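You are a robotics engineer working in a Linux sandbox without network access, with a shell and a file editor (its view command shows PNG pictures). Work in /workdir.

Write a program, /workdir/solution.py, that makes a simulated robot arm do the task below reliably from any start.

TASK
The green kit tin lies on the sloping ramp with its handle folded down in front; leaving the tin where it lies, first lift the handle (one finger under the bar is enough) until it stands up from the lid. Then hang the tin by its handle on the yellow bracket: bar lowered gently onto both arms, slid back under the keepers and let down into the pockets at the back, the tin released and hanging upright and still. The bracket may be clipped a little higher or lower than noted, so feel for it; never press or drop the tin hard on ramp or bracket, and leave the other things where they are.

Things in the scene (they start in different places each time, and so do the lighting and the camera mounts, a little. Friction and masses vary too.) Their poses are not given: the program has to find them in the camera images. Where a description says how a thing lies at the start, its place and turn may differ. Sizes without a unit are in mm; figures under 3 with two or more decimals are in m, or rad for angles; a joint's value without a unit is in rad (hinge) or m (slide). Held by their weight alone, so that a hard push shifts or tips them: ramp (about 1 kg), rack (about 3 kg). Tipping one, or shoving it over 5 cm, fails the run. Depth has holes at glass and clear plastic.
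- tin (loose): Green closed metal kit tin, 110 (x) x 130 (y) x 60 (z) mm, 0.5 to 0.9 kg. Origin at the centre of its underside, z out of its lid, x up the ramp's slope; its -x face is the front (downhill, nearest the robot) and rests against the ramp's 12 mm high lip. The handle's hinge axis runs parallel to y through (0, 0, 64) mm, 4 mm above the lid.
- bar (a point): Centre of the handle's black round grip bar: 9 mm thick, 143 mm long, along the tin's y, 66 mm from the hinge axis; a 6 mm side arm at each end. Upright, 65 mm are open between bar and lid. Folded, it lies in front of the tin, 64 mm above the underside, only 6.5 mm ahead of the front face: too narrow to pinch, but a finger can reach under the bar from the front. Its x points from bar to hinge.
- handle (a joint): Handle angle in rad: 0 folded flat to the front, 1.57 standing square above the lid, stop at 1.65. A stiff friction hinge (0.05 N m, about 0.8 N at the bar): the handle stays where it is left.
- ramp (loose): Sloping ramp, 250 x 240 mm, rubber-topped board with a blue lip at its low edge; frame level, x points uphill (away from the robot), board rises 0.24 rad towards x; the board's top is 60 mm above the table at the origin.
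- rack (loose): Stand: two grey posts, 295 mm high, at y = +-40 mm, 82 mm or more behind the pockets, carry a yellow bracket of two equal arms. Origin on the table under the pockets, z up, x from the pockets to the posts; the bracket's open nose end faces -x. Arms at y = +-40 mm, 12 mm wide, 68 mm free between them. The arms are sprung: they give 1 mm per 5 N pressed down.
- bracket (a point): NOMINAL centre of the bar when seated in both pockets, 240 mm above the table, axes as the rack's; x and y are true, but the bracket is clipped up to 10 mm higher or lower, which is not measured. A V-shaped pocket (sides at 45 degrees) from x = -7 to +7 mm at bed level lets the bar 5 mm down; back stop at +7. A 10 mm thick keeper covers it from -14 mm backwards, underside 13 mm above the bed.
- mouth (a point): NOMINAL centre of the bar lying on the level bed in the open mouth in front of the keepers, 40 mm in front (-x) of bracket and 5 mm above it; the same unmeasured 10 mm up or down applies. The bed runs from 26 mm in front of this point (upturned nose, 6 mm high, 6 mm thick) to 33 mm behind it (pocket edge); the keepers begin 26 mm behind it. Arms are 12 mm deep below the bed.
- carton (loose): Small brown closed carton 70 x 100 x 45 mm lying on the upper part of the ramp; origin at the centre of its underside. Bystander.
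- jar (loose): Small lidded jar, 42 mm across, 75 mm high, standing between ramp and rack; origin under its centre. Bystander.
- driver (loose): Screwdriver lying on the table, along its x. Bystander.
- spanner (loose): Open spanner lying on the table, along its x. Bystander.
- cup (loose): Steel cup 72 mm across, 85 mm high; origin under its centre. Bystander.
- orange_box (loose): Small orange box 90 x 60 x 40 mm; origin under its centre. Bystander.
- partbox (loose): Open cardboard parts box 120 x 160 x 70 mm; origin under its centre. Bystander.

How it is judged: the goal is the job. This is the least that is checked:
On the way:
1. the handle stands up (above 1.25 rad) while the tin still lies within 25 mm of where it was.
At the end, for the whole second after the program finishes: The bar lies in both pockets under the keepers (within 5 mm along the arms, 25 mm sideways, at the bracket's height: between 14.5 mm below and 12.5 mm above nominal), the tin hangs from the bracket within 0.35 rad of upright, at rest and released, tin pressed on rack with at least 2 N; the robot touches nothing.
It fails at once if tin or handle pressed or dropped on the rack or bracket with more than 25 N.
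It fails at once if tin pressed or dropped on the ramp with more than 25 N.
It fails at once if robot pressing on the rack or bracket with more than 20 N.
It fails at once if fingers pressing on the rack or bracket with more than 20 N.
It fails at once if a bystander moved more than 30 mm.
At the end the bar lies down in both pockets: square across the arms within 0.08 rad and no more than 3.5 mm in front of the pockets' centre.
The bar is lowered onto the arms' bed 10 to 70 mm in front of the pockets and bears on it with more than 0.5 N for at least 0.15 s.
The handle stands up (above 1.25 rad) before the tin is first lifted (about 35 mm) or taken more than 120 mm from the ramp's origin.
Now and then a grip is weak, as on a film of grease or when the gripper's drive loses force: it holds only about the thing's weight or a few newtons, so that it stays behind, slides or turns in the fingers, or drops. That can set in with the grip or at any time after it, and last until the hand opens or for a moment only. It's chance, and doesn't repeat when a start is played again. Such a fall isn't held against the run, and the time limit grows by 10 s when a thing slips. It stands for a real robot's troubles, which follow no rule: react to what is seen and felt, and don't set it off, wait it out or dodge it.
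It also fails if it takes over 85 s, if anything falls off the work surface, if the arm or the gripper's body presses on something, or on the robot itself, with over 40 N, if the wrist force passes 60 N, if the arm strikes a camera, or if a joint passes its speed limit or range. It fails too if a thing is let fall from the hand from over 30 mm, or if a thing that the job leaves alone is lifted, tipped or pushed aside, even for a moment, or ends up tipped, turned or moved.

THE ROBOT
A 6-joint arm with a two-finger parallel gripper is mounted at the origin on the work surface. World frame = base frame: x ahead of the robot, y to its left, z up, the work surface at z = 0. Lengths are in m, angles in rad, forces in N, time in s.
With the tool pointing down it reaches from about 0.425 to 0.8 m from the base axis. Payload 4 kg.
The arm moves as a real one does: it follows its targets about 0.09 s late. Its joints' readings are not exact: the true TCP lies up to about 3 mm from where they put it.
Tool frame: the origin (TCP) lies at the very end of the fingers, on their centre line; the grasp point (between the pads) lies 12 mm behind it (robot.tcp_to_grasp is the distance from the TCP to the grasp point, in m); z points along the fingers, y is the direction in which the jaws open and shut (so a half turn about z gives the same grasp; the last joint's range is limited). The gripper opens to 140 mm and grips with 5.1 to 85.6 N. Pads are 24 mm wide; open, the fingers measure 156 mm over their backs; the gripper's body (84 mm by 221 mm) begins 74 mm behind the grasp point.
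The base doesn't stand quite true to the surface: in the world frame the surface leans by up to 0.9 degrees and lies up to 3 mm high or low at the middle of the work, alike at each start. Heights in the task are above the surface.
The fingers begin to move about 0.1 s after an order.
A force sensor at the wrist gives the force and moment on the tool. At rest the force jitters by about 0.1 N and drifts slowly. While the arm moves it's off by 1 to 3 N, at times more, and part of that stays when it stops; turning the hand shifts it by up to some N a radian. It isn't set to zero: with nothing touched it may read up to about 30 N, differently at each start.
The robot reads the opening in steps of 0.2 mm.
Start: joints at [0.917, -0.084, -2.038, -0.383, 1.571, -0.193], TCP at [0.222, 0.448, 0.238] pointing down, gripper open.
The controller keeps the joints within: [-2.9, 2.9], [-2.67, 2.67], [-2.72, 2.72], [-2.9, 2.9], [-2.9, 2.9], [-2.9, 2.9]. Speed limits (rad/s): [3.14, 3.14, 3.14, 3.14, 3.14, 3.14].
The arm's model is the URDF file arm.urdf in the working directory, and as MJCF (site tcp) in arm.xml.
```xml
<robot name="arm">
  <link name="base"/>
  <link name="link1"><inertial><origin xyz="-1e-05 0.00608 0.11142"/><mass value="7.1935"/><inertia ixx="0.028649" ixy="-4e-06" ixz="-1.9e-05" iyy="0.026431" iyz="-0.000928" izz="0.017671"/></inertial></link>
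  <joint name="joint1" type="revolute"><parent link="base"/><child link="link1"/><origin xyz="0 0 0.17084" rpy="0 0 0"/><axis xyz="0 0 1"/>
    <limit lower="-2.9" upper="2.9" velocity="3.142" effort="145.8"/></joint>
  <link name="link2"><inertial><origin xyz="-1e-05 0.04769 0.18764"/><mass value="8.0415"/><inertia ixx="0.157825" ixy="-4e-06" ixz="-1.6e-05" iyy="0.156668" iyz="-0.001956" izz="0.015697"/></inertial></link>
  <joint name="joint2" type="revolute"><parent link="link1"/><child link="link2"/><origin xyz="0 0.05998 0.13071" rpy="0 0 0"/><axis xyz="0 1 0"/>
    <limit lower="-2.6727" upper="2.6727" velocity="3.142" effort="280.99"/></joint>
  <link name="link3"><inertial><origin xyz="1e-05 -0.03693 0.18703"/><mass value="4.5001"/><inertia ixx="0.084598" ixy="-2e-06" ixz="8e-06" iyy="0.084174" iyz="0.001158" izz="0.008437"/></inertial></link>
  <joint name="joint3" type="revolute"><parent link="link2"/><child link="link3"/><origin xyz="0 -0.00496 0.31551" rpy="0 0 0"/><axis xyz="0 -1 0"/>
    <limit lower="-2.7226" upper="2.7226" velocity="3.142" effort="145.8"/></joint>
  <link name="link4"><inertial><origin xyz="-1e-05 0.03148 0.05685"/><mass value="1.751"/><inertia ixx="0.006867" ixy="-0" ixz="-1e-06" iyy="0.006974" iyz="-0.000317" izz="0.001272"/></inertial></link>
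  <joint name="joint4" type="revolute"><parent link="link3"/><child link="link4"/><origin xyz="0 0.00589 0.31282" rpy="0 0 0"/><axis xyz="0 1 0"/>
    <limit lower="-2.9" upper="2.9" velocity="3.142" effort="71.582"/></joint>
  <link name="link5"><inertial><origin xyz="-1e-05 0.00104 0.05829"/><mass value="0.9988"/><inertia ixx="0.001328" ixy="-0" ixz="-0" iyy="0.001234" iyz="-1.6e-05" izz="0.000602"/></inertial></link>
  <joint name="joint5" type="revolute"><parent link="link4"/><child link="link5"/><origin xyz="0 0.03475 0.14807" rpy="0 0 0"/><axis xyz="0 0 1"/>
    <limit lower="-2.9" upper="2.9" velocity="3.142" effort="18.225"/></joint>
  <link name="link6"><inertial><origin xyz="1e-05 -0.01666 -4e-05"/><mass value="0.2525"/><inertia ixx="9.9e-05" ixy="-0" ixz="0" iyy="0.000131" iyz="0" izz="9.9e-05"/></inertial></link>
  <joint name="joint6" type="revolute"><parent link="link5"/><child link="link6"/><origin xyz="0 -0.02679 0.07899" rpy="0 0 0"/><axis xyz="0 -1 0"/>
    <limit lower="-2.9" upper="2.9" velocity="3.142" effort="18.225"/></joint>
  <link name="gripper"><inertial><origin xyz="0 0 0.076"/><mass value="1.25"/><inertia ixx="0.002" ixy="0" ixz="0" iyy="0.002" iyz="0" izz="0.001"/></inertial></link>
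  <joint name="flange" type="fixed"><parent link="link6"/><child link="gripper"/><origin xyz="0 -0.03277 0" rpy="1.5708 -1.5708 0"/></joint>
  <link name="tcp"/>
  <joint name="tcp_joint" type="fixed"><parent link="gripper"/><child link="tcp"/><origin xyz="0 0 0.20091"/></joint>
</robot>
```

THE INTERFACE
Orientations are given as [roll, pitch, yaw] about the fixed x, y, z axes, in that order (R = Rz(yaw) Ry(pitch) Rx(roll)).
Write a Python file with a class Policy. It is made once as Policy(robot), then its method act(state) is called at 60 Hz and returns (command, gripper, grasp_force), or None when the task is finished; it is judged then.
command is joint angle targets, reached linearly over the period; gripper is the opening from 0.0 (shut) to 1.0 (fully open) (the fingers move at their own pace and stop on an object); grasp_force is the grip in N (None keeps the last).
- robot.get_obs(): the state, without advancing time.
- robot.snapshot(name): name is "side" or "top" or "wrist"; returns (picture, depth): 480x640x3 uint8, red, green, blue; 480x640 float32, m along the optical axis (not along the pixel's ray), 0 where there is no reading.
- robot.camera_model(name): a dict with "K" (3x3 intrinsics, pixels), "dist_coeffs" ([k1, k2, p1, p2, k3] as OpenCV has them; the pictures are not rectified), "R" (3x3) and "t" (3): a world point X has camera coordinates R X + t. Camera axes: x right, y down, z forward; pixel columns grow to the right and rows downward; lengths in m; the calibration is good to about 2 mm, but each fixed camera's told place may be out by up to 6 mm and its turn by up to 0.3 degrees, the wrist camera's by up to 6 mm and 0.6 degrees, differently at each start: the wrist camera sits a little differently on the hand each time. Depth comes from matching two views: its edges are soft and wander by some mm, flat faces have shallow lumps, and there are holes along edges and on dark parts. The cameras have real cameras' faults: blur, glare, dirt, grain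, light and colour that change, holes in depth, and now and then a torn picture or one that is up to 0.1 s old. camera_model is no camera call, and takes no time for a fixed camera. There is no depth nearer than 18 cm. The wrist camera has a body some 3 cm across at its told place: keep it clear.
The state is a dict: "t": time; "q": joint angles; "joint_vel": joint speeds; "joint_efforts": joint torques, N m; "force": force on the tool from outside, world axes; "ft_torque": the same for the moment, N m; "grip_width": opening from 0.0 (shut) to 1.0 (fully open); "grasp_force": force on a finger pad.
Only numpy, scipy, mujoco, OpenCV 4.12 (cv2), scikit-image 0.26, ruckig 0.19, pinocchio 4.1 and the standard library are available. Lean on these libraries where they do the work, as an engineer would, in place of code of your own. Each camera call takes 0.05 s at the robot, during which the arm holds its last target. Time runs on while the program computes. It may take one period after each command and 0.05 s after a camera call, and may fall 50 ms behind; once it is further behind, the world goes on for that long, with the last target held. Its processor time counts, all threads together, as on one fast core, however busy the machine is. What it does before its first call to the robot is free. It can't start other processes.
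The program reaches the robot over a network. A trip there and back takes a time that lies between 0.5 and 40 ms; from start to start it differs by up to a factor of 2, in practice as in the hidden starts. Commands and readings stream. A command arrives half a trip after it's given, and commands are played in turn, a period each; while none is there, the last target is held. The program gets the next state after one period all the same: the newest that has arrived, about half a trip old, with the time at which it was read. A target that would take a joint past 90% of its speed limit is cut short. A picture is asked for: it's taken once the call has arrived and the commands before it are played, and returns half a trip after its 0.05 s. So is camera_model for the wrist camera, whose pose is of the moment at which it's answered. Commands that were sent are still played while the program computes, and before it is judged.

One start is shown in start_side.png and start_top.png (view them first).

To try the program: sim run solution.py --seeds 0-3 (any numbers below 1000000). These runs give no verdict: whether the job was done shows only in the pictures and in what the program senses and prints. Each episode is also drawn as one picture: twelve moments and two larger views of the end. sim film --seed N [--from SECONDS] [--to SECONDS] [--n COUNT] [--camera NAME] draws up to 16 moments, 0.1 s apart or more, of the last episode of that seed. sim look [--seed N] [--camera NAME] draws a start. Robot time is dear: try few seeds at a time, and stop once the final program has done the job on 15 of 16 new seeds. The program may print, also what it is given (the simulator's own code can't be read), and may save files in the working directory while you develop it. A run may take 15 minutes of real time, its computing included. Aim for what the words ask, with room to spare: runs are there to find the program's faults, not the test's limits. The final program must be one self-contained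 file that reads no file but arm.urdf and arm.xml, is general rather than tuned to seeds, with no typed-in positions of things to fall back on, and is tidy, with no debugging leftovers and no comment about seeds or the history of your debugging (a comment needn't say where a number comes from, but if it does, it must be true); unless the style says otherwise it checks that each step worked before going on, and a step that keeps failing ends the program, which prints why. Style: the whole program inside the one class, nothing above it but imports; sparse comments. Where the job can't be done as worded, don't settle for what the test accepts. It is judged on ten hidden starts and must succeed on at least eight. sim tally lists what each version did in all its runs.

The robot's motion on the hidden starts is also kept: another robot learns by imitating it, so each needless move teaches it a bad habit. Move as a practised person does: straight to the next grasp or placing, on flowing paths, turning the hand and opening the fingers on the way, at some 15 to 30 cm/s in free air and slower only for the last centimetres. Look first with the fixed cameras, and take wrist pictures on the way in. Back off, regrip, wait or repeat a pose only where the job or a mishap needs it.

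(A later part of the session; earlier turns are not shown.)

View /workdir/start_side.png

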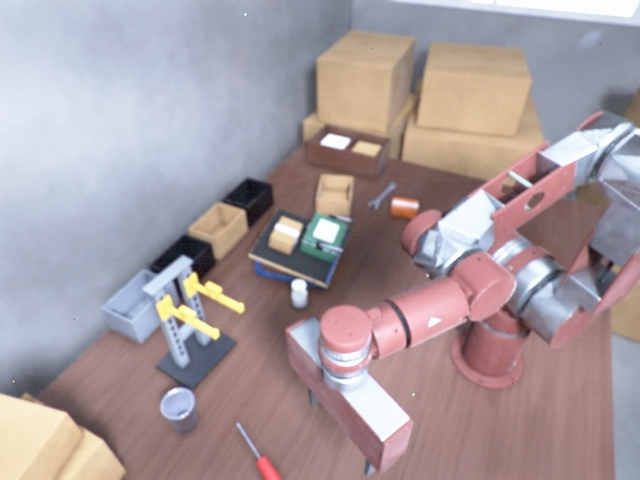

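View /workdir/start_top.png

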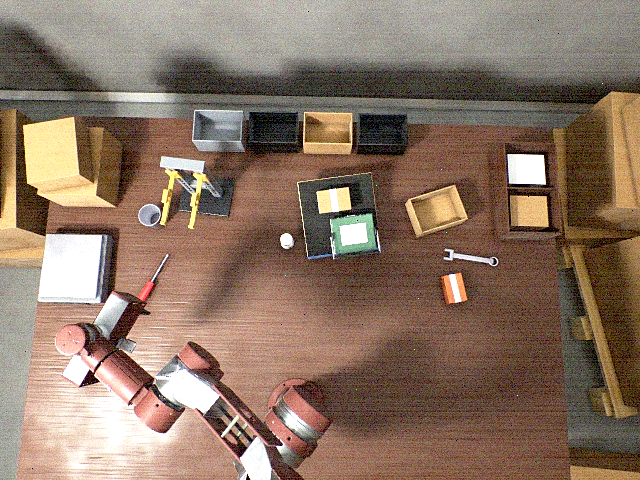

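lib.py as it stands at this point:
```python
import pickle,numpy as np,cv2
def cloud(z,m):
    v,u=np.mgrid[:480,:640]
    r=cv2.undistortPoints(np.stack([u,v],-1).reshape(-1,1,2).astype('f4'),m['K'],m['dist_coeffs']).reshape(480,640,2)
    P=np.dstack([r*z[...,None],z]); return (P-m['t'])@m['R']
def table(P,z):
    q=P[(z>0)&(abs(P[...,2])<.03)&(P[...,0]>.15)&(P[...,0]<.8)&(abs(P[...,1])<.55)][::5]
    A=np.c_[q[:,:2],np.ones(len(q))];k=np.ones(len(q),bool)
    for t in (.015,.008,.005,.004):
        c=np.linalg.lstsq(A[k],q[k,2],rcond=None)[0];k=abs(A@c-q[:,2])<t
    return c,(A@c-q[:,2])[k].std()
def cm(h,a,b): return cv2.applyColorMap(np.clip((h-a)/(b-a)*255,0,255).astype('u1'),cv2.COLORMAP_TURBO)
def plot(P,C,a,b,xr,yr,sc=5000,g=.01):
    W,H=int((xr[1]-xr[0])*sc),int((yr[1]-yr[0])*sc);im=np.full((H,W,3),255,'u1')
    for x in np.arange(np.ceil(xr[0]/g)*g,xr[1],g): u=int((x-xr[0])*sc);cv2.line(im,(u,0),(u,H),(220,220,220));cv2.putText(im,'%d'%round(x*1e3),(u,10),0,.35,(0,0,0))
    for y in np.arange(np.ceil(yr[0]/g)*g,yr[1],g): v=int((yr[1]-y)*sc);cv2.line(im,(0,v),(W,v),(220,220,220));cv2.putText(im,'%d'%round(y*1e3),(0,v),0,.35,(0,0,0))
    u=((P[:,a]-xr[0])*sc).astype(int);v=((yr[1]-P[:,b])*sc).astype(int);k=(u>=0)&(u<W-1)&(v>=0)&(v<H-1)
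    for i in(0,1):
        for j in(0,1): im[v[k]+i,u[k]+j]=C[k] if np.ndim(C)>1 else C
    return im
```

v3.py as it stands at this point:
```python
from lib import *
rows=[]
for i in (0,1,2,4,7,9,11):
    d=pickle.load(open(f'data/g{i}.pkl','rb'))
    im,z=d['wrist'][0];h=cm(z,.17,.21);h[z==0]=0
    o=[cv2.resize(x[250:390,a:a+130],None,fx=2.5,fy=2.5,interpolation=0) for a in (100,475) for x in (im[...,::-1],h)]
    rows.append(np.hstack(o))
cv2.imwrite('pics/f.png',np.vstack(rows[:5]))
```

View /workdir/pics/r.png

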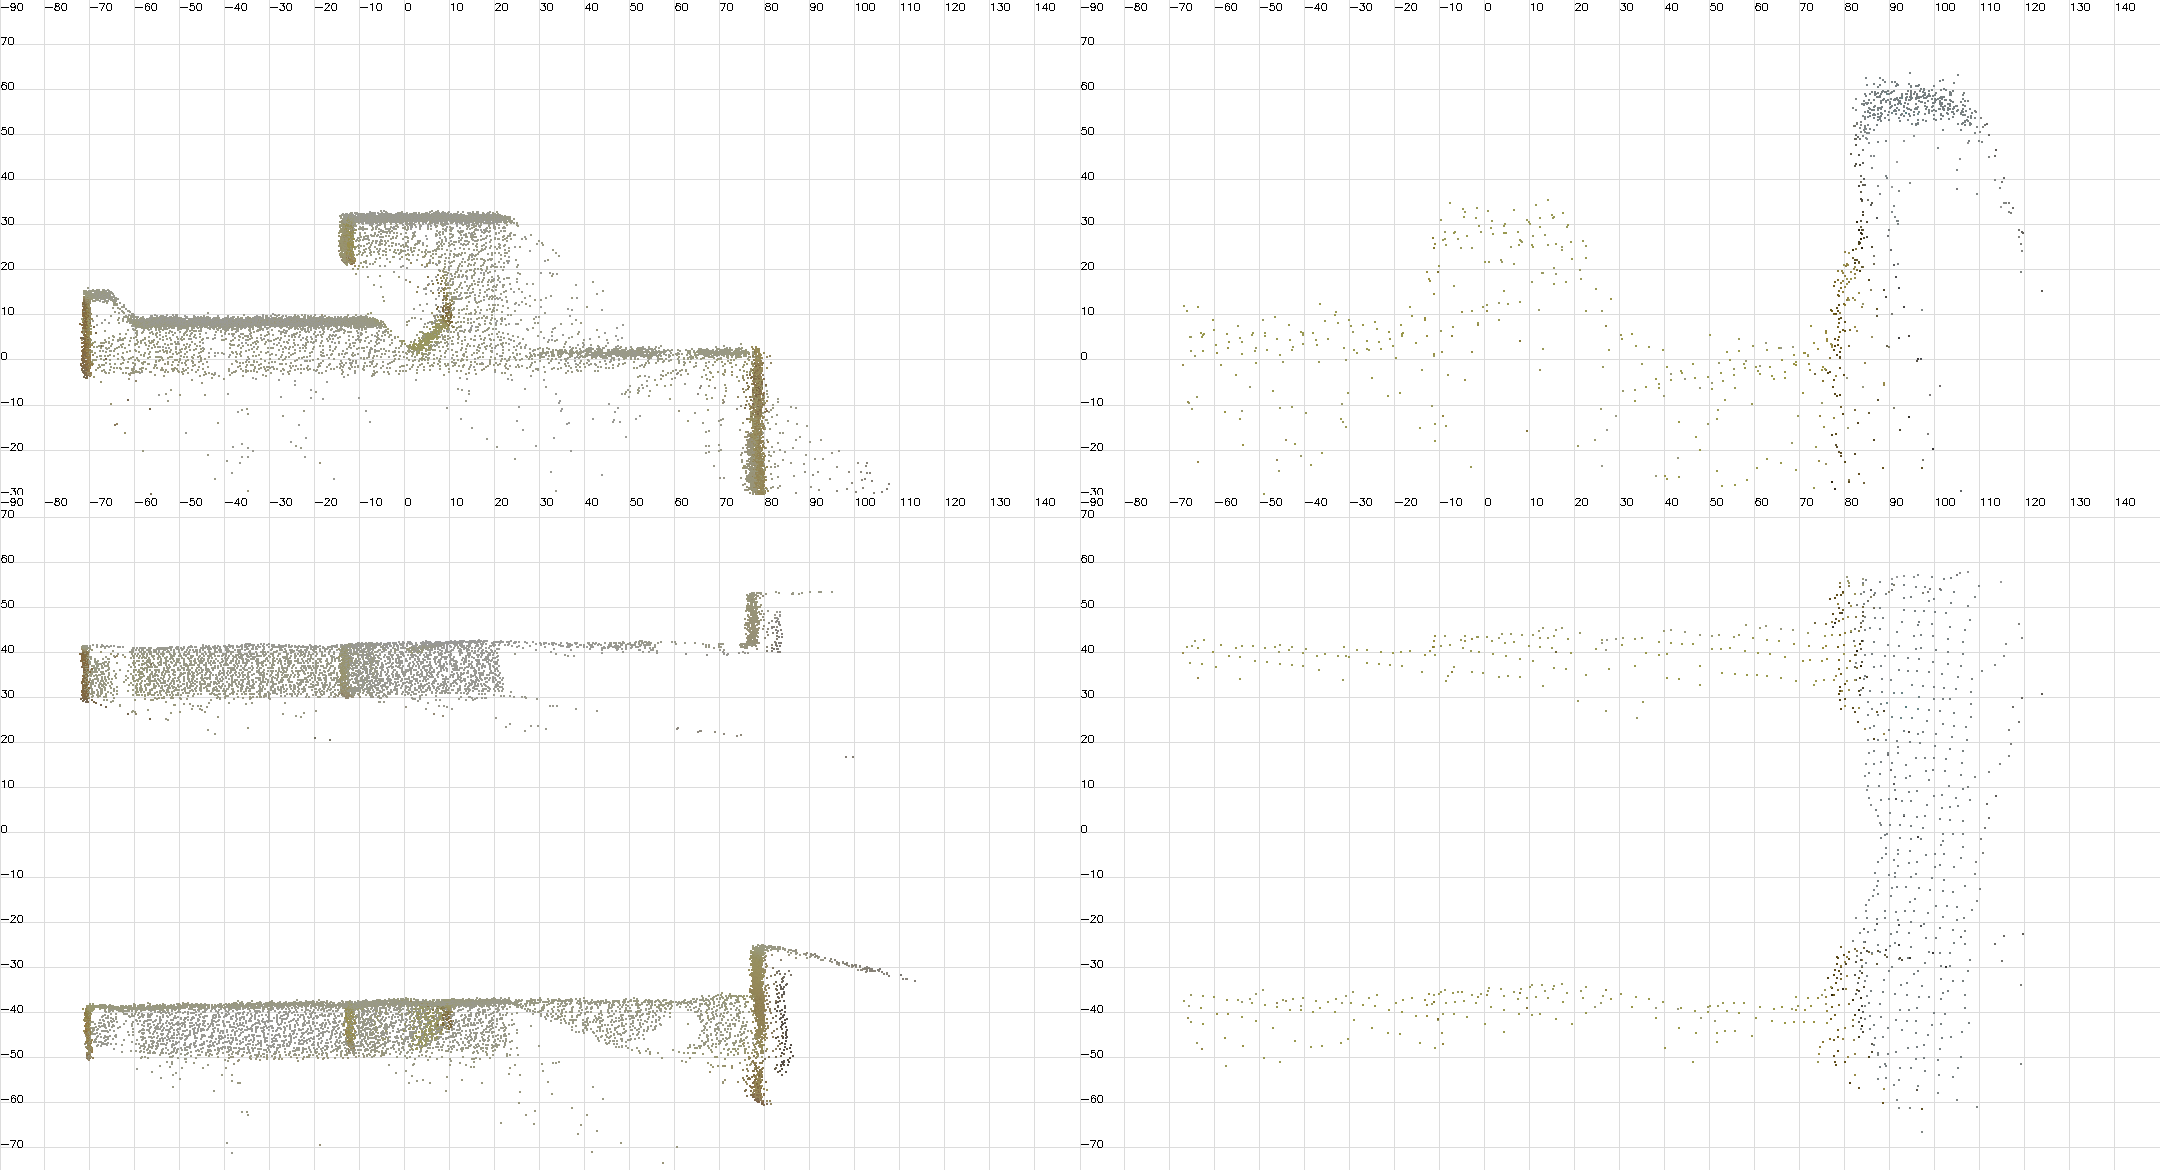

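```bash
cd /workdir; cat > solution.py <<'E'
import cv2
import mujoco
import numpy as np
from scipy.ndimage import map_coordinates
from scipy.optimize import least_squares
from scipy.spatial.transform import Rotation


class Policy:
    """Raises the tin's handle with one finger, takes it by the bar and hangs it on the bracket.

    Poses are 4x4 matrices. The rack's frame has its origin over the pockets, at the height of the
    centre of a bar that lies on the bed. Steps are generators that yield once per control period.
    """

    class Failed(Exception):
        """A step did not work."""

    class Slipped(Exception):
        """The bar has left the fingers."""

    DT = 1 / 60
    OPEN = 0.140
    GRIP_FORCE = 60.0
    GRIP_DEPTH = 0.015
    BAR_RADIUS = 0.0045
    HINGE_HEIGHT = 0.064
    HANDLE_LENGTH = 0.066
    UPRIGHT = 1.56
    CARRY_TILT = 0.25
    POCKET_DEPTH = 0.005
    TOUCH = 2.5
    TIN_BOX = np.array([[[-55, -65, 0], [55, 65, 60]]]) / 1000
    # Nose, bed, keeper, back stop and shank of the left arm.
    ARM_BOXES = np.array([[[-72, 34, -16.5], [-66, 46, 1.5]],
                          [[-72, 34, -16.5], [-7, 46, -4.5]],
                          [[-14, 34, 8.5], [20, 46, 18.5]],
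                          [[7, 34, -16.5], [20, 46, 18.5]],
                          [[-72, 34, -16.5], [70, 46, -11.5]]]) / 1000
    # Bracket and stand as obstacles.
    RACK_BOXES = np.array([[[-72, -46, -17], [82, 46, 19]], [[76, -62, -260], [130, 62, 62]]]) / 1000

    def __init__(self, robot):
        self.robot = robot
        self.model = mujoco.MjModel.from_xml_path("arm.xml")
        self.data = mujoco.MjData(self.model)
        self.state = robot.get_obs()
        self.q = np.array(self.state["q"])
        self.target = self.home = self.fk(self.q)
        self.velocity = np.zeros(3)
        self.opening = self.OPEN
        self.holding = False
        self.bar_in_hand = np.array([0, 0, -self.GRIP_DEPTH])
        self.rest_force = self.state["force"]
        self.cameras = {}
        self.job = self.run()

    def act(self, state):
        self.state = state
        try:
            if self.holding and self.width() < self.BAR_RADIUS:
                self.holding = False
                self.job.throw(self.Slipped("the bar slipped out of the fingers"))
            else:
                next(self.job)
        except StopIteration:
            return None
        except self.Failed as why:
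            print(f"Giving up: {why}")
            return None
        return self.q.copy(), self.opening / self.OPEN, self.GRIP_FORCE

    # ---- The job ----

    def run(self):
        self.survey()
        yield from self.approach_tin()
        for _ in range(5):
            try:
                yield from self.take_bar()
                if not self.on_bracket():
                    yield from self.carry_to_bracket()
                yield from self.lower_onto_bed()
                yield from self.slide_into_pockets()
                yield from self.release()
                if (yield from self.hangs_well()):
                    print("The tin hangs in the pockets.")
                    return
                raise self.Slipped("the bar does not lie in the pockets")
            except self.Slipped as why:
                print(f"{self.state['t']:.1f} s: {why}; taking it again")
                yield from self.find_tin_again()
        raise self.Failed("the tin could not be hung in five tries")

    def survey(self):
        for _ in range(4):
            points = self.cloud("top", self.robot.snapshot("top")[1])
            self.table = self.find_table(points)
            self.rack = self.find_rack(points)
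            tin = self.find_tin(points)
            if self.rack is not None and tin is not None:
                self.tin, self.handle = tin
                break
        else:
            raise self.Failed("the top camera does not show both tin and rack")
        if not any(self.calibrate_wrist() for _ in range(3)):
            print("The fingertips were not made out; using the wrist camera's told place.")

    def approach_tin(self):
        seen = self.tin
        yield from self.travel(self.tin_view())
        yield from self.look_at_tin()
        # Most of the top camera's error is the same for tin and rack.
        shift = self.tin[:3, 3] - seen[:3, 3]
        self.rack[:3, 3] += shift
        self.table[:3, 3] += shift

    def look_at_tin(self):
        yield from self.settle()
        for _ in range(4):
            tin = self.fit_tin(self.wrist_cloud(), self.tin, self.handle)
            if tin is not None:
                self.tin, self.handle = tin
                return
            yield
        raise self.Failed("the wrist camera does not show the tin")

    def take_bar(self):
        grasp = self.grasp_pose()
        if self.handle < 0.9:
            path = self.raising_path(self.raising_tilt())
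        else:
            opening = min(self.OPEN, 0.05 + 2 * self.HANDLE_LENGTH * abs(np.cos(self.handle)))
            path = [(grasp @ self.pose([0, 0, -0.035]), opening, 0.18), (grasp, opening, 0.08),
                    (grasp, 2 * self.BAR_RADIUS, 0.08)]
        if not self.on_bracket() and min(self.rack_clearance(p, w) for p, w, _ in path) < 0.005:
            raise self.Failed("the tin lies too close to the rack to be reached")
        yield from self.glide(path, blend=0.25, limit=18.0)
        self.opening = 0.0
        yield from self.wait_for(lambda: self.state["grasp_force"] > 0.6 * self.GRIP_FORCE, 0.7)
        if abs(self.width() - 2 * self.BAR_RADIUS) > 0.003:
            raise self.Slipped("the bar is not between the pads")
        self.bar_in_hand = np.array([0, 0, -self.GRIP_DEPTH])
        self.holding = True

    def carry_to_bracket(self):
        front = self.holding_pose([-0.125, -0.008, 0.030])
        lifted = self.target.copy()
        lifted[:3, 3] += 0.03 * self.tin[:3, 2]
        path = [(lifted, 0.0, 0.12)]
        x, y, z = self.local(self.rack, lifted[:3, 3])
        if x > -0.14:
            beside = self.holding_pose([-0.14, np.clip(y, -0.14, 0.14), 0.030])
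            beside[:3, :3] = self.between(lifted, front, 1 - 0.14 / max(abs(y), 0.14))[:3, :3]
            path.append((beside, 0.0, 0.25))
        rise = self.between(lifted, (path[1:] or [(front,)])[0][0], 0.25)
        rise[2, 3] = lifted[2, 3] + 0.7 * (front[2, 3] - lifted[2, 3])
        path.insert(1, (rise, 0.0, 0.22))
        yield from self.glide(path + [(front, 0.0, 0.25)], blend=0.45, limit=25.0)
        yield from self.settle()
        for _ in range(4):
            points = self.wrist_cloud()
            rack = self.fit_rack(points, self.rack)
            if rack is not None:
                break
            yield
        else:
            raise self.Failed("the wrist camera does not show the bracket")
        self.rack = rack
        self.measure_hold(points)
        self.rest_force = self.state["force"]
        yield from self.glide([(self.holding_pose([-0.056, 0, 0.024]), 0.0, 0.15),
                               (self.holding_pose([-0.042, 0, 0.014]), 0.0, 0.08),
                               (self.holding_pose([-0.040, 0, 0.006]), 0.0, 0.04)], blend=0.25, limit=8.0)

    def lower_onto_bed(self):
        if not (yield from self.press([0, 0, -1], 0.028)):
            raise self.Failed("the bed was not felt")
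        self.rack[:3, 3] += self.bar_on_rack()[2] * self.rack[:3, 2]
        yield from self.bear(0.3, 0.0)

    def slide_into_pockets(self):
        while (gap := -0.001 - self.bar_on_rack(self.target)[0]) > 0:
            yield from self.bear(self.DT, min(0.04, 0.008 + 3 * gap, self.velocity[0] + 0.004))
            if self.contact()[0] < -7.0:
                break
        yield from self.press([0, 0, -1], 0.009)
        for way in (1, -1):
            if self.bar_on_rack()[2] > 0.001 - self.POCKET_DEPTH:
                yield from self.press([way, 0, -1], 0.006, self.contact()[2] + self.TOUCH)

    def release(self):
        self.holding = False
        self.opening = 0.04
        yield from self.wait_for(lambda: self.width() > 0.016, 0.8)
        self.rest_force = self.state["force"]
        yield from self.glide([(self.target @ self.pose([0, 0, -0.07]), 0.07, 0.16)], blend=0.3, limit=15.0)

    def hangs_well(self):
        yield from self.settle()
        return True

    def find_tin_again(self):
        raise self.Failed("todo")
        yield

    # ---- Poses and paths ----

    def hand(self, frame, point, tilt):
        """The hand with its TCP at a point of the frame, jaws along x, fingers tilted towards +x."""
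        down = np.array([[0, 1, 0], [1, 0, 0], [0, 0, -1]])
        return frame @ self.pose(point, Rotation.from_rotvec([0, -tilt, 0]).as_matrix() @ down)

    def bar(self, handle):
        return np.array([-self.HANDLE_LENGTH * np.cos(handle), 0,
                         self.HINGE_HEIGHT + self.HANDLE_LENGTH * np.sin(handle)])

    def grasp_pose(self):
        handle = self.handle if self.on_bracket() else self.UPRIGHT
        return self.hand(self.tin, self.bar(handle), self.CARRY_TILT) @ self.pose([0, 0, self.GRIP_DEPTH])

    def holding_pose(self, bar):
        return self.hand(self.rack, bar, self.CARRY_TILT) @ self.pose(-self.bar_in_hand)

    def bar_on_rack(self, hand=None):
        hand = self.fk(self.state["q"]) if hand is None else hand
        return self.local(self.rack, (hand @ self.pose(self.bar_in_hand))[:3, 3])

    def on_bracket(self):
        x, y, z = self.local(self.rack, (self.tin @ self.pose(self.bar(self.handle)))[:3, 3])
        return -0.07 < x < 0.015 and abs(y) < 0.035 and abs(z) < 0.015

    def tin_view(self):
        if self.handle < 0.9:
            return self.hand(self.tin, [-0.012, -0.008, 0.135], 0.2)
        return self.hand(self.tin, [-0.012, -0.008, 0.175], 0.1)

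    def raising_tilt(self):
        """The most slant, up to a comfortable one, that keeps the wrist clear of the arm's base."""
        for tilt in np.arange(0.44, 0.27, -0.02):
            if all(self.self_clearance(self.ik(p)) > 0.015 for p, _, _ in self.raising_path(tilt)[:2]):
                break
        return tilt

    def raising_path(self, tilt):
        """The near finger dips under the bar, runs up the tin's front and closes with the bar riding on it."""
        front = self.TIN_BOX[0, 0, 0] - 0.005
        low = max(0.022, self.HINGE_HEIGHT - 0.016 / np.tan(tilt))
        high = self.HINGE_HEIGHT + 0.004
        across = self.pose([0, self.OPEN / 2, 0])
        tips = [([front - 0.004 - (high - low) * np.tan(tilt), 0, high], 0.16), ([front, 0, low], 0.10)]
        path = [(self.hand(self.tin, tip, tilt) @ across, self.OPEN, speed) for tip, speed in tips]
        end = self.grasp_pose()[:3, 3]
        for handle in np.linspace(0.1, self.UPRIGHT, 20):
            slant = np.interp(handle, [0.6, self.UPRIGHT], [tilt, self.CARRY_TILT])
            depth = self.GRIP_DEPTH
            if handle < 0.6:
                depth = max(depth, (front - self.bar(handle)[0] + self.BAR_RADIUS * np.cos(slant)) / np.sin(slant))
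            tip = self.hand(self.tin, self.bar(handle), slant) @ self.pose([0, -self.BAR_RADIUS, depth])
            opening = min(self.OPEN, 2 * self.local(tip, end)[1])
            path.append((tip @ self.pose([0, opening / 2, 0]), opening, 0.08))
        return path

    def travel(self, goal):
        """Swings round the base to the goal, arching over the rack no higher than needed."""
        start, ends = self.target, np.array([self.target[:3, 3], goal[:3, 3]])
        radius, bearing = np.hypot(ends[:, 0], ends[:, 1]), np.arctan2(ends[:, 1], ends[:, 0])
        for arch in np.arange(0, 0.25, 0.02):
            path = []
            for s in np.linspace(0, 1, 21)[1:]:
                p = self.between(start, goal, s)
                r, a = np.interp(s, [0, 1], radius), np.interp(s, [0, 1], bearing)
                p[:3, 3] = r * np.cos(a), r * np.sin(a), p[2, 3] + arch * 4 * s * (1 - s)
                path.append(p)
            room = [self.rack_clearance(p, self.OPEN) for p in path]
            if min(room) >= min(0.035, 0.8 * room[0], 0.8 * room[-1]):
                break
        else:
            raise self.Failed("there is no clear way past the rack")
        yield from self.glide([(p, self.OPEN, 0.29) for p in path], blend=0.5, limit=18.0)

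    def rack_clearance(self, hand, opening):
        fingers = [[x, y, z] for x in (-0.012, 0.012) for z in (0, -0.03, -0.06)
                   for y in (-opening / 2 - 0.008, opening / 2 + 0.008)]
        body = [[x, y, -0.085] for x in (-0.042, 0, 0.042) for y in np.linspace(-0.111, 0.111, 7)]
        points = np.array(fingers + body + [[0.085, -0.008, -0.165]]) @ hand[:3, :3].T + hand[:3, 3]
        return self.box_distance(self.local(self.rack, points), self.RACK_BOXES).min()

    def self_clearance(self, q):
        """Room between joint 4's housing and the base's column, the shoulder and the table."""
        self.fk(q)
        x, y, z = self.data.body("link4").xpos
        reach = x * np.cos(q[0]) + y * np.sin(q[0])
        return min(reach - 0.118, np.hypot(reach, z - 0.302) - 0.125, z - 0.06, 0.2 * (2.7 - abs(q[3])))

    # ---- Motion ----

    def glide(self, path, blend, limit):
        """Follows (pose, opening, speed) waypoints, corners and changes of speed smoothed over `blend` s."""
        base = self.target[:3, :3]
        rows, times = [np.r_[self.target[:3, 3], 0, 0, 0, self.opening]], [0.0]
        for p, opening, speed in path:
            rows.append(np.r_[p[:3, 3], Rotation.from_matrix(p[:3, :3] @ base.T).as_rotvec(), opening])
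            step = rows[-1] - rows[-2]
            times.append(times[-1] + max(np.linalg.norm(step[:3]) / speed, np.linalg.norm(step[3:6]) / 1.0,
                                         abs(step[6]) / 0.19, 1e-3))
        window = np.hanning(round(blend / self.DT) + 2)[1:-1]
        clock = np.arange(2 - len(window), times[-1] / self.DT + len(window)) * self.DT
        track = [np.convolve(np.interp(clock, times, c), window / window.sum(), "valid") for c in np.transpose(rows)]
        for row in np.transpose(track):
            if np.linalg.norm(self.contact()) > limit:
                raise self.Failed("the hand met something in its way")
            self.opening = row[6]
            yield self.command(self.pose(row[:3], Rotation.from_rotvec(row[3:6]).as_matrix() @ base))

    def press(self, way, reach, force=TOUCH):
        """Creeps along a direction of the rack until the arms bear `force`; tells whether they did."""
        velocity = 0.009 * np.array(way) / np.linalg.norm(way)
        for _ in range(round(reach / 0.009 / self.DT)):
            if self.contact()[2] > force or abs(self.contact()[0]) > 8.0:
                self.command(self.between(self.target, self.fk(self.state["q"]), 0.7))
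                return True
            yield self.creep(velocity)
        return False

    def bear(self, duration, speed):
        """Moves along the arms while they keep bearing a light load."""
        for _ in range(round(duration / self.DT)):
            rise = 0.0005 * (self.contact()[2] - 3.0)
            if self.bar_on_rack(self.target)[2] > 0.001:
                rise = min(rise, 0.0)
            yield self.creep(np.array([speed, 0, rise]))

    def creep(self, velocity):
        self.command(self.pose(self.rack[:3, :3] @ velocity * self.DT) @ self.target)

    def settle(self):
        yield from self.wait_for(lambda: np.linalg.norm(self.fk(self.state["q"])[:3, 3] - self.target[:3, 3]) < 8e-4, 0.3)

    def wait_for(self, condition, timeout):
        for _ in range(round(timeout / self.DT)):
            if condition():
                return
            yield

    def command(self, hand):
        q = self.ik(hand)
        if np.linalg.norm(self.fk(q)[:3, 3] - hand[:3, 3]) > 0.002:
            raise self.Failed("the arm cannot reach that far")
        self.velocity = (hand[:3, 3] - self.target[:3, 3]) @ self.rack[:3, :3] / self.DT
        self.q, self.target = q, hand

    def contact(self):
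        """Force on the hand since it was last known to be free, along the rack's axes."""
        return (self.state["force"] - self.rest_force) @ self.rack[:3, :3]

    def width(self):
        return self.state["grip_width"] * self.OPEN

    def fk(self, q):
        self.data.qpos[:] = q
        mujoco.mj_kinematics(self.model, self.data)
        return self.pose(self.data.site_xpos[0], self.data.site_xmat[0].reshape(3, 3))

    def ik(self, goal):
        q, jacobian, limits = self.q.copy(), np.zeros((6, 6)), self.model.jnt_range * 0.99
        for _ in range(40):
            now = self.fk(q)
            error = np.r_[goal[:3, 3] - now[:3, 3], Rotation.from_matrix(goal[:3, :3] @ now[:3, :3].T).as_rotvec()]
            if abs(error).max() < 1e-5:
                break
            mujoco.mj_comPos(self.model, self.data)
            mujoco.mj_jacSite(self.model, self.data, jacobian[:3], jacobian[3:], 0)
            step = np.linalg.solve(jacobian.T @ jacobian + 1e-5 * np.eye(6), jacobian.T @ error)
            q = np.clip(q + step * min(1, 0.3 / abs(step).max()), *limits.T)
        return q

    # ---- Seeing ----

    def camera(self, name):
        """Lens, pixel rays and pose of a camera; the wrist camera's pose is in the hand's frame."""
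        if name not in self.cameras:
            told = self.robot.camera_model(name)
            place = np.linalg.inv(self.pose(told["t"], told["R"]))
            if name == "wrist":
                place = np.linalg.inv(self.fk(self.robot.get_obs()["q"])) @ place
            stride = 2 if name == "wrist" else 1
            v, u = np.mgrid[:480:stride, :640:stride].astype(np.float32)
            rays = cv2.undistortPoints(np.dstack([u, v]).reshape(-1, 1, 2), told["K"], told["dist_coeffs"])[:, 0]
            self.cameras[name] = dict(told, place=place, stride=stride, rays=np.c_[rays, np.ones(len(rays))])
        return self.cameras[name]

    def cloud(self, name, depth, mount=np.eye(4)):
        camera = self.camera(name)
        depth = depth[::camera["stride"], ::camera["stride"]].ravel()
        place = mount @ camera["place"]
        points = (camera["rays"] * depth[:, None]) @ place[:3, :3].T + place[:3, 3]
        return points[(depth > 0) & (points[:, 0] > 0.15) & (points[:, 0] < 0.85) & (abs(points[:, 1]) < 0.55)]

    def wrist_cloud(self):
        depth = self.robot.snapshot("wrist")[1]
        return self.cloud("wrist", depth, self.fk(self.robot.get_obs()["q"]))

    def calibrate_wrist(self):
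        """Shifts the wrist camera until the open pads' outlines fall on the picture's edges."""
        camera = self.camera("wrist")
        picture = cv2.GaussianBlur(self.robot.snapshot("wrist")[0].astype(np.float32), (0, 0), 1.0)
        gradient = np.stack([cv2.Sobel(picture, -1, 1, 0), cv2.Sobel(picture, -1, 0, 1)])

        def project(points):
            seen = self.local(camera["place"], points.reshape(-1, 3))
            pixels = cv2.projectPoints(seen, np.zeros(3), np.zeros(3), camera["K"], camera["dist_coeffs"])[0]
            return pixels.reshape(*points.shape[:-1], 2)

        edges = []
        for y in (-self.OPEN / 2, self.OPEN / 2):
            for ends in (([-0.010, y, 0], [0.010, y, 0]), ([-0.012, y, -0.002], [-0.012, y, -0.016])):
                points = np.linspace(*ends, 12)
                pixels = project(points)
                du, dv = (pixels[-1] - pixels[0]) / np.linalg.norm(pixels[-1] - pixels[0])
                slopes = np.stack([(project(points - 1e-3 * axis) - pixels) / 1e-3 for axis in np.eye(3)], -1)
                edges.append((pixels, slopes, np.sqrt(np.linalg.norm(dv * gradient[0] - du * gradient[1], axis=-1))))
        shift = np.zeros(3)
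        for span in (0.009, 0.0015):
            shifts = shift + np.stack(np.meshgrid(*[np.linspace(-span, span, 15)] * 3), -1).reshape(-1, 3)
            score = sum(map_coordinates(strength, (pixels[..., None] + slopes @ shifts.T).swapaxes(0, 1)[::-1],
                                        order=1).mean(0) for pixels, slopes, strength in edges)
            shift = shifts[score.argmax()]
            if span > 0.005 and (score.max() < 1.4 * np.median(score) or abs(shift).max() > 0.008):
                return False
        camera["place"][:3, 3] += shift
        return True

    def find_table(self, points):
        points = points[::7]
        points = points[abs(points[:, 2]) < 0.025]
        centre, normal = self.plane(points)
        for band in (0.01, 0.005, 0.005):
            centre, normal = self.plane(points[abs((points - centre) @ normal) < band])
        return self.frame(centre, [1, 0, 0], normal)

    def find_rack(self, points):
        height = self.local(self.table, points)[:, 2]
        ahead = (points[:, 0] > 0.38) & (abs(points[:, 1]) < 0.46)
        top = points[ahead & (abs(height - 0.295) < 0.012)]
        if len(top) < 50:
            return None
        top = np.median(top, axis=0)
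        arms = points[ahead & (abs(height - 0.245) < 0.035) & (np.linalg.norm(points - top, axis=1) < 0.26)]
        if len(arms) < 50:
            return None
        rack = self.frame(top, top - arms.mean(0), self.table[:3, 2])
        arms = self.local(rack, arms)
        arms = arms[abs(arms[:, 1]) < 0.06]
        nose = np.percentile(arms[:, 0], 1)
        bed = np.percentile(arms[arms[:, 0] < nose + 0.05, 2], 65)
        return self.fit_rack(points, rack @ self.pose([nose + 0.069, 0, bed + self.BAR_RADIUS]))

    def fit_rack(self, points, rack):
        def distance(p):
            return self.box_distance(np.c_[p[:, 0], abs(p[:, 1]), p[:, 2]], self.ARM_BOXES)

        points = points[np.linalg.norm(points - rack[:3, 3], axis=1) < 0.11]
        for band in (0.012, 0.005):
            near = self.local(rack, points)
            near = self.thin(near[(distance(near) < band) & (near[:, 0] < 0.065)], 900)
            if len(near) < 80:
                return None
            fit = self.solve(lambda v: distance(self.local(self.nudge(v[:3], [0, 0, v[3]]), near)), 4)
            rack = rack @ self.nudge(fit.x[:3], [0, 0, fit.x[3]])
        return rack if np.median(abs(fit.fun)) < 0.002 else None

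    def find_tin(self, points):
        """Finds the flat patch of the lid's size."""
        height = self.local(self.table, points)[:, 2]
        points = points[(height > 0.04) & (height < 0.19) & (points[:, 0] > 0.3)]
        points = points[np.unique(self.cell(points, 0.003), return_index=True)[1]]
        seeds = points[np.unique(self.cell(points, 0.03), return_index=True)[1]]
        patches = []
        while len(seeds):
            seed, seeds = seeds[0], seeds[1:]
            offset = points - seed
            around = points[np.einsum("ij,ij->i", offset, offset) < 0.17 ** 2]
            patch = around[np.linalg.norm(around - seed, axis=1) < 0.025]
            if len(patch) < 100:
                continue
            centre, normal = self.plane(patch)
            if normal[2] < 0.8 or np.std((patch - centre) @ normal) > 0.0035:
                continue
            for _ in range(3):
                lid = self.frame(centre, [1, 0, 0], normal)
                flat = self.local(lid, around)
                flat = flat[abs(flat[:, 2]) < 0.005]
                u, v = np.clip(flat[:, :2] / 0.005 + 50, 0, 99).astype(int).T
                mask = np.zeros((100, 100), np.uint8)
                mask[u, v] = 1
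                mask = cv2.morphologyEx(mask, cv2.MORPH_CLOSE, np.ones((4, 4)), anchor=(2, 2))
                mask = cv2.morphologyEx(mask, cv2.MORPH_OPEN, np.ones((7, 7)))
                labels = cv2.connectedComponents(mask)[1]
                flat = flat[(labels[u, v] == labels[50, 50]) & (mask[u, v] > 0)]
                if len(flat) < 300:
                    break
                centre, normal = self.plane(flat @ lid[:3, :3].T + lid[:3, 3])
            else:
                middle, size, angle = cv2.minAreaRect(flat[:, :2].astype(np.float32))
                angle = np.radians(angle + 90 * (size[0] > size[1]))
                ahead = lid[:3, :3] @ [np.cos(angle), np.sin(angle), 0]
                lid = self.frame((lid @ [*middle, 0, 1])[:3], ahead * np.sign(ahead[0]), normal)
                patches.append((abs(np.sort(size) - 2 * self.TIN_BOX[0, 1, :2]).sum(), lid))
                seeds = seeds[(abs(self.local(lid, seeds)) > [min(size) / 2, max(size) / 2, 0.006]).any(1)]
        misfit, lid = min(patches, key=lambda patch: patch[0], default=(np.inf, None))
        if misfit > 0.04:
            return None
        tin = lid @ self.pose([0, 0, -self.TIN_BOX[0, 1, 2]])
        near = self.local(tin, points)
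        near = near[(self.box_distance(near, self.TIN_BOX) > 0.006) & (np.linalg.norm(near, axis=1) < 0.16)]
        handles = np.arange(0, np.pi, 0.05)
        votes = [np.sum(self.handle_distance(near, handle) < 0.004) for handle in handles]
        return self.fit_tin(points, tin, handles[np.argmax(votes)])

    def fit_tin(self, points, tin, handle):
        def distance(p, angle):
            return np.minimum(self.box_distance(p, self.TIN_BOX), self.handle_distance(p, angle))

        points = points[np.linalg.norm(points - (tin @ [0, 0, 0.07, 1])[:3], axis=1) < 0.125]
        for band in (0.012, 0.006, 0.004):
            near = self.local(tin, points)
            near = near[(near[:, 2] > 0.062 - 1.5 * band) & (distance(near, handle) < band)]
            inner = (abs(near[:, :2]) < [0.048, 0.058]).all(1) & (near[:, 2] < 0.075)
            if inner.sum() < 200:
                return None
            near = np.r_[self.thin(near[inner], 300), self.thin(near[~inner], 900)]
            fit = self.solve(lambda v: distance(self.local(self.nudge(v[:3], v[3:6]), near), handle + 15 * v[6]), 7)
            tin, handle = tin @ self.nudge(fit.x[:3], fit.x[3:6]), handle + 15 * fit.x[6]
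        return (tin, handle) if np.median(abs(fit.fun)) < 0.0025 else None

    def measure_hold(self, points):
        pass

    def handle_distance(self, points, handle):
        x, y, z = points[:, 0], abs(points[:, 1]), points[:, 2] - self.HINGE_HEIGHT
        along, off = z * np.sin(handle) - x * np.cos(handle), z * np.cos(handle) + x * np.sin(handle)
        bar = np.sqrt((along - self.HANDLE_LENGTH) ** 2 + off ** 2 + np.maximum(y - 0.067, 0) ** 2)
        side = np.sqrt((along - np.clip(along, 0, self.HANDLE_LENGTH)) ** 2 + off ** 2 + (y - 0.0685) ** 2)
        return np.minimum(bar - self.BAR_RADIUS, side - 0.003)

    # ---- Geometry ----

    @staticmethod
    def solve(residuals, count):
        """Robust fit of small corrections, lightly held at zero where the points say nothing."""
        return least_squares(lambda v: np.r_[residuals(v), 0.1 * v], np.zeros(count), loss="soft_l1",
                             f_scale=0.001, x_scale=0.01, ftol=3e-3, gtol=None, max_nfev=8)

    def nudge(self, shift, turn):
        """A small pose; the turn is given as its sweep 0.1 m from the axis."""
        return self.pose(shift, Rotation.from_rotvec(np.divide(turn, 0.1)).as_matrix())

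    def between(self, a, b, share):
        turn = Rotation.from_matrix(b[:3, :3] @ a[:3, :3].T) ** share
        return self.pose(a[:3, 3] + share * (b[:3, 3] - a[:3, 3]), turn.as_matrix() @ a[:3, :3])

    def frame(self, origin, ahead, up):
        left = np.cross(up, ahead)
        left /= np.linalg.norm(left)
        return self.pose(origin, np.c_[np.cross(left, up), left, up])

    @staticmethod
    def pose(position, rotation=np.eye(3)):
        matrix = np.eye(4)
        matrix[:3, :3], matrix[:3, 3] = rotation, position
        return matrix

    @staticmethod
    def local(frame, points):
        return (points - frame[:3, 3]) @ frame[:3, :3]

    @staticmethod
    def plane(points):
        normal = np.linalg.eigh(np.cov(points.T))[1][:, 0]
        return points.mean(0), normal * np.copysign(1, normal[2])

    @staticmethod
    def box_distance(points, boxes):
        beyond = np.maximum(boxes[:, 0, :, None] - points.T, points.T - boxes[:, 1, :, None])
        return (np.linalg.norm(np.maximum(beyond, 0), axis=1) + np.minimum(beyond.max(1), 0)).min(0)

    @staticmethod
    def cell(points, size):
        return np.floor(points / size).astype(int) @ [1_000_000, 1000, 1]

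    @staticmethod
    def thin(points, count):
        return points[np.linspace(0, len(points) - 1, min(count, len(points))).astype(int)]
E
cat > off.py <<'E'
from lib import *
import time,sys
from solution import Policy
from scipy.spatial.transform import Rotation as Ro
np.set_printoptions(precision=4,suppress=True,linewidth=200)
class Fake:
    def __init__(s,d): s.d=d;s.k=0
    def get_obs(s): return s.d['obs']
    def snapshot(s,n): return s.d[n][s.k]
    def camera_model(s,n): return s.d[n+'_m']
def show(T): return np.r_[T[:3,3]*1000,Ro.from_matrix(T[:3,:3]).as_euler('xyz')].round(3)
if __name__=='__main__':
  ims=[]
  for i in range(12):
    d=pickle.load(open(f'data/g{i}.pkl','rb'))
    for k in(0,1):
        f=Fake(d);f.k=k;p=Policy(f);c0=p.camera('wrist')['place'][:3,3].copy();t=time.time();p.survey();t=time.time()-t
        tl=p.raising_tilt()
        print(i,'%.2f'%t,show(p.tin),'%.2f'%p.handle,show(p.rack)[[0,1,2,5]],((p.camera('wrist')['place'][:3,3]-c0)*1000).round(1),'tilt %.2f'%tl,'clr %.3f %.3f %.3f'%(p.self_clearance(p.ik(p.tin_view())),p.self_clearance(p.ik(p.raising_path(tl)[0][0])),p.self_clearance(p.ik(p.holding_pose([-.125,0,.03])))))
    c=p.camera('wrist');im=d['wrist'][0][0][...,::-1].copy();im=cv2.resize(im,None,fx=2,fy=2)
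    for y in(-.07,.07):
        X=np.array([[.012,y,0],[-.012,y,0],[-.012,y,-.03]]);u=cv2.projectPoints(p.local(c['place'],X),np.zeros(3),np.zeros(3),c['K'],c['dist_coeffs'])[0]
        cv2.polylines(im,[(u*2+.5).round().astype('i4')],False,(0,255,0))
    ims.append(np.hstack([im[520:760,260:420],im[520:760,980:1140]]))
  cv2.imwrite('pics/f.png',np.vstack([np.hstack(ims[i*4:i*4+4]) for i in range(3)]))
E
OMP_NUM_THREADS=1 python off.py
```

View /workdir/pics/f.png

```text
0 0.25 [699.93  358.067  24.699  -0.242  -0.035   1.353] -0.02 [ 544.032 -250.939  250.555    0.136] [ 4.1 -1.9  2.4] tilt 0.44 clr 0.270 0.189 0.100
0 0.22 [701.389 358.231  25.697  -0.252  -0.019   1.339] -0.04 [ 545.181 -251.109  250.767    0.112] [ 4.1 -1.9  2.4] tilt 0.44 clr 0.271 0.190 0.098
1 0.23 [537.14  368.746  45.516  -0.01   -0.235   0.121] -0.00 [ 601.057 -189.844  232.728   -0.112] [-0.9 -0.6 -3.9] tilt 0.44 clr 0.176 0.139 0.099
1 0.20 [678.467 304.644  17.009   0.043  -0.241   0.073] -0.04 [ 601.488 -187.043  232.613   -0.084] [-0.9 -0.6 -3.9] tilt 0.44 clr 0.223 0.108 0.100
2 0.34 [ 561.553 -151.106   41.363    0.011   -0.283    0.201] -0.05 [546.837 340.911 239.667  -0.056] [3.  3.4 0.9] tilt 0.44 clr 0.094 0.068 0.151
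2 0.30 [ 560.351 -150.31    41.006    0.009   -0.276    0.19 ] -0.08 [548.246 338.677 239.138  -0.048] [3.  3.4 0.9] tilt 0.44 clr 0.093 0.067 0.150
3 0.24 [ 524.189 -250.635   45.603    0.006   -0.249   -0.068] -0.05 [647.392 162.434 246.556  -0.076] [ 0.4 -0.4  3.2] tilt 0.44 clr 0.096 0.068 0.145
3 0.29 [ 524.931 -253.39    45.041   -0.015   -0.261   -0.102] -0.02 [646.179 164.784 246.316  -0.171] [ 0.4 -0.4  3.2] tilt 0.44 clr 0.089 0.065 0.153
4 0.33 [559.88  320.091  56.616   0.012  -0.236   0.016] -0.05 [ 600.676 -216.789  250.516   -0.186] [ 4.9 -1.5 -0.6] tilt 0.44 clr 0.167 0.140 0.105
4 0.29 [560.272 319.109  56.746   0.018  -0.267   0.035] -0.04 [ 601.101 -218.609  251.411   -0.201] [ 4.9 -1.5 -0.6] tilt 0.44 clr 0.157 0.121 0.106
5 0.25 [ 521.047 -117.47    44.802   -0.003   -0.251    0.073] -0.05 [614.882 144.789 232.798  -0.196] [-3.6 -1.9 -1.5] tilt 0.42 clr 0.040 0.017 0.118
5 0.28 [ 507.224 -115.267   41.341    0.013   -0.246   -0.009] 3.20 [614.776 141.39  233.871  -0.159] [-3.6 -1.9 -1.5] tilt 0.34 clr 0.038 0.016 0.113
6 0.24 [ 569.252 -140.33    47.445    0.      -0.247    0.001] -0.07 [590.646 168.185 248.726   0.2  ] [1.3 1.1 1.9] tilt 0.44 clr 0.093 0.070 0.077
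6 0.22 [ 565.472 -139.71    47.4     -0.011   -0.269    0.014] -0.09 [588.147 169.648 247.736   0.125] [1.3 1.1 1.9] tilt 0.44 clr 0.082 0.061 0.078
7 0.23 [464.457 216.438  48.073  -0.02   -0.252   0.18 ] -0.05 [ 593.323 -166.59   249.259   -0.064] [ 1.1 -2.1  4.9] tilt 0.38 clr 0.018 0.016 0.085
7 0.22 [601.836 236.42   21.184   0.001  -0.228   0.155] -0.04 [ 595.838 -165.811  248.424   -0.066] [ 1.1 -2.1  4.9] tilt 0.44 clr 0.158 0.099 0.086
8 0.24 [579.165 237.34   51.496   0.008  -0.245   0.13 ] 0.02 [ 640.311 -300.18   250.096   -0.027] [1.7 1.3 1.5] tilt 0.44 clr 0.133 0.094 0.192
8 0.22 [576.156 239.177  51.47   -0.01   -0.251   0.198] 0.04 [ 638.045 -299.989  248.58    -0.022] [1.7 1.3 1.5] tilt 0.44 clr 0.129 0.088 0.190
9 0.22 [ 519.286 -153.088   45.657    0.005   -0.262    0.257] 0.02 [558.712 106.093 234.154   0.156] [ 0.2 -3.   2.1] tilt 0.44 clr 0.068 0.035 0.031
9 0.22 [ 520.021 -152.745   45.674    0.019   -0.254    0.229] 0.05 [558.032 105.164 231.572   0.165] [ 0.2 -3.   2.1] tilt 0.44 clr 0.071 0.037 0.029
10 0.24 [605.181 237.615  50.856   0.002  -0.274  -0.156] -0.04 [ 595.147 -226.876  237.583    0.163] [ 3.9  3.4 -2.4] tilt 0.44 clr 0.167 0.130 0.133
10 0.23 [604.824 236.47   50.484  -0.007  -0.274  -0.135] -0.02 [ 597.293 -226.498  238.63     0.146] [ 3.9  3.4 -2.4] tilt 0.44 clr 0.166 0.128 0.133
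11 0.25 [536.625 280.061  49.586  -0.029  -0.239  -0.15 ] -0.06 [ 483.826 -129.584  245.378   -0.207] [ 5.1 -2.6 -1.5] tilt 0.44 clr 0.146 0.141 -0.039
11 0.24 [533.106 280.841  49.102  -0.021  -0.239  -0.192] -0.07 [ 483.695 -132.098  245.697   -0.159] [ 5.1 -2.6 -1.5] tilt 0.44 clr 0.146 0.141 -0.037
```

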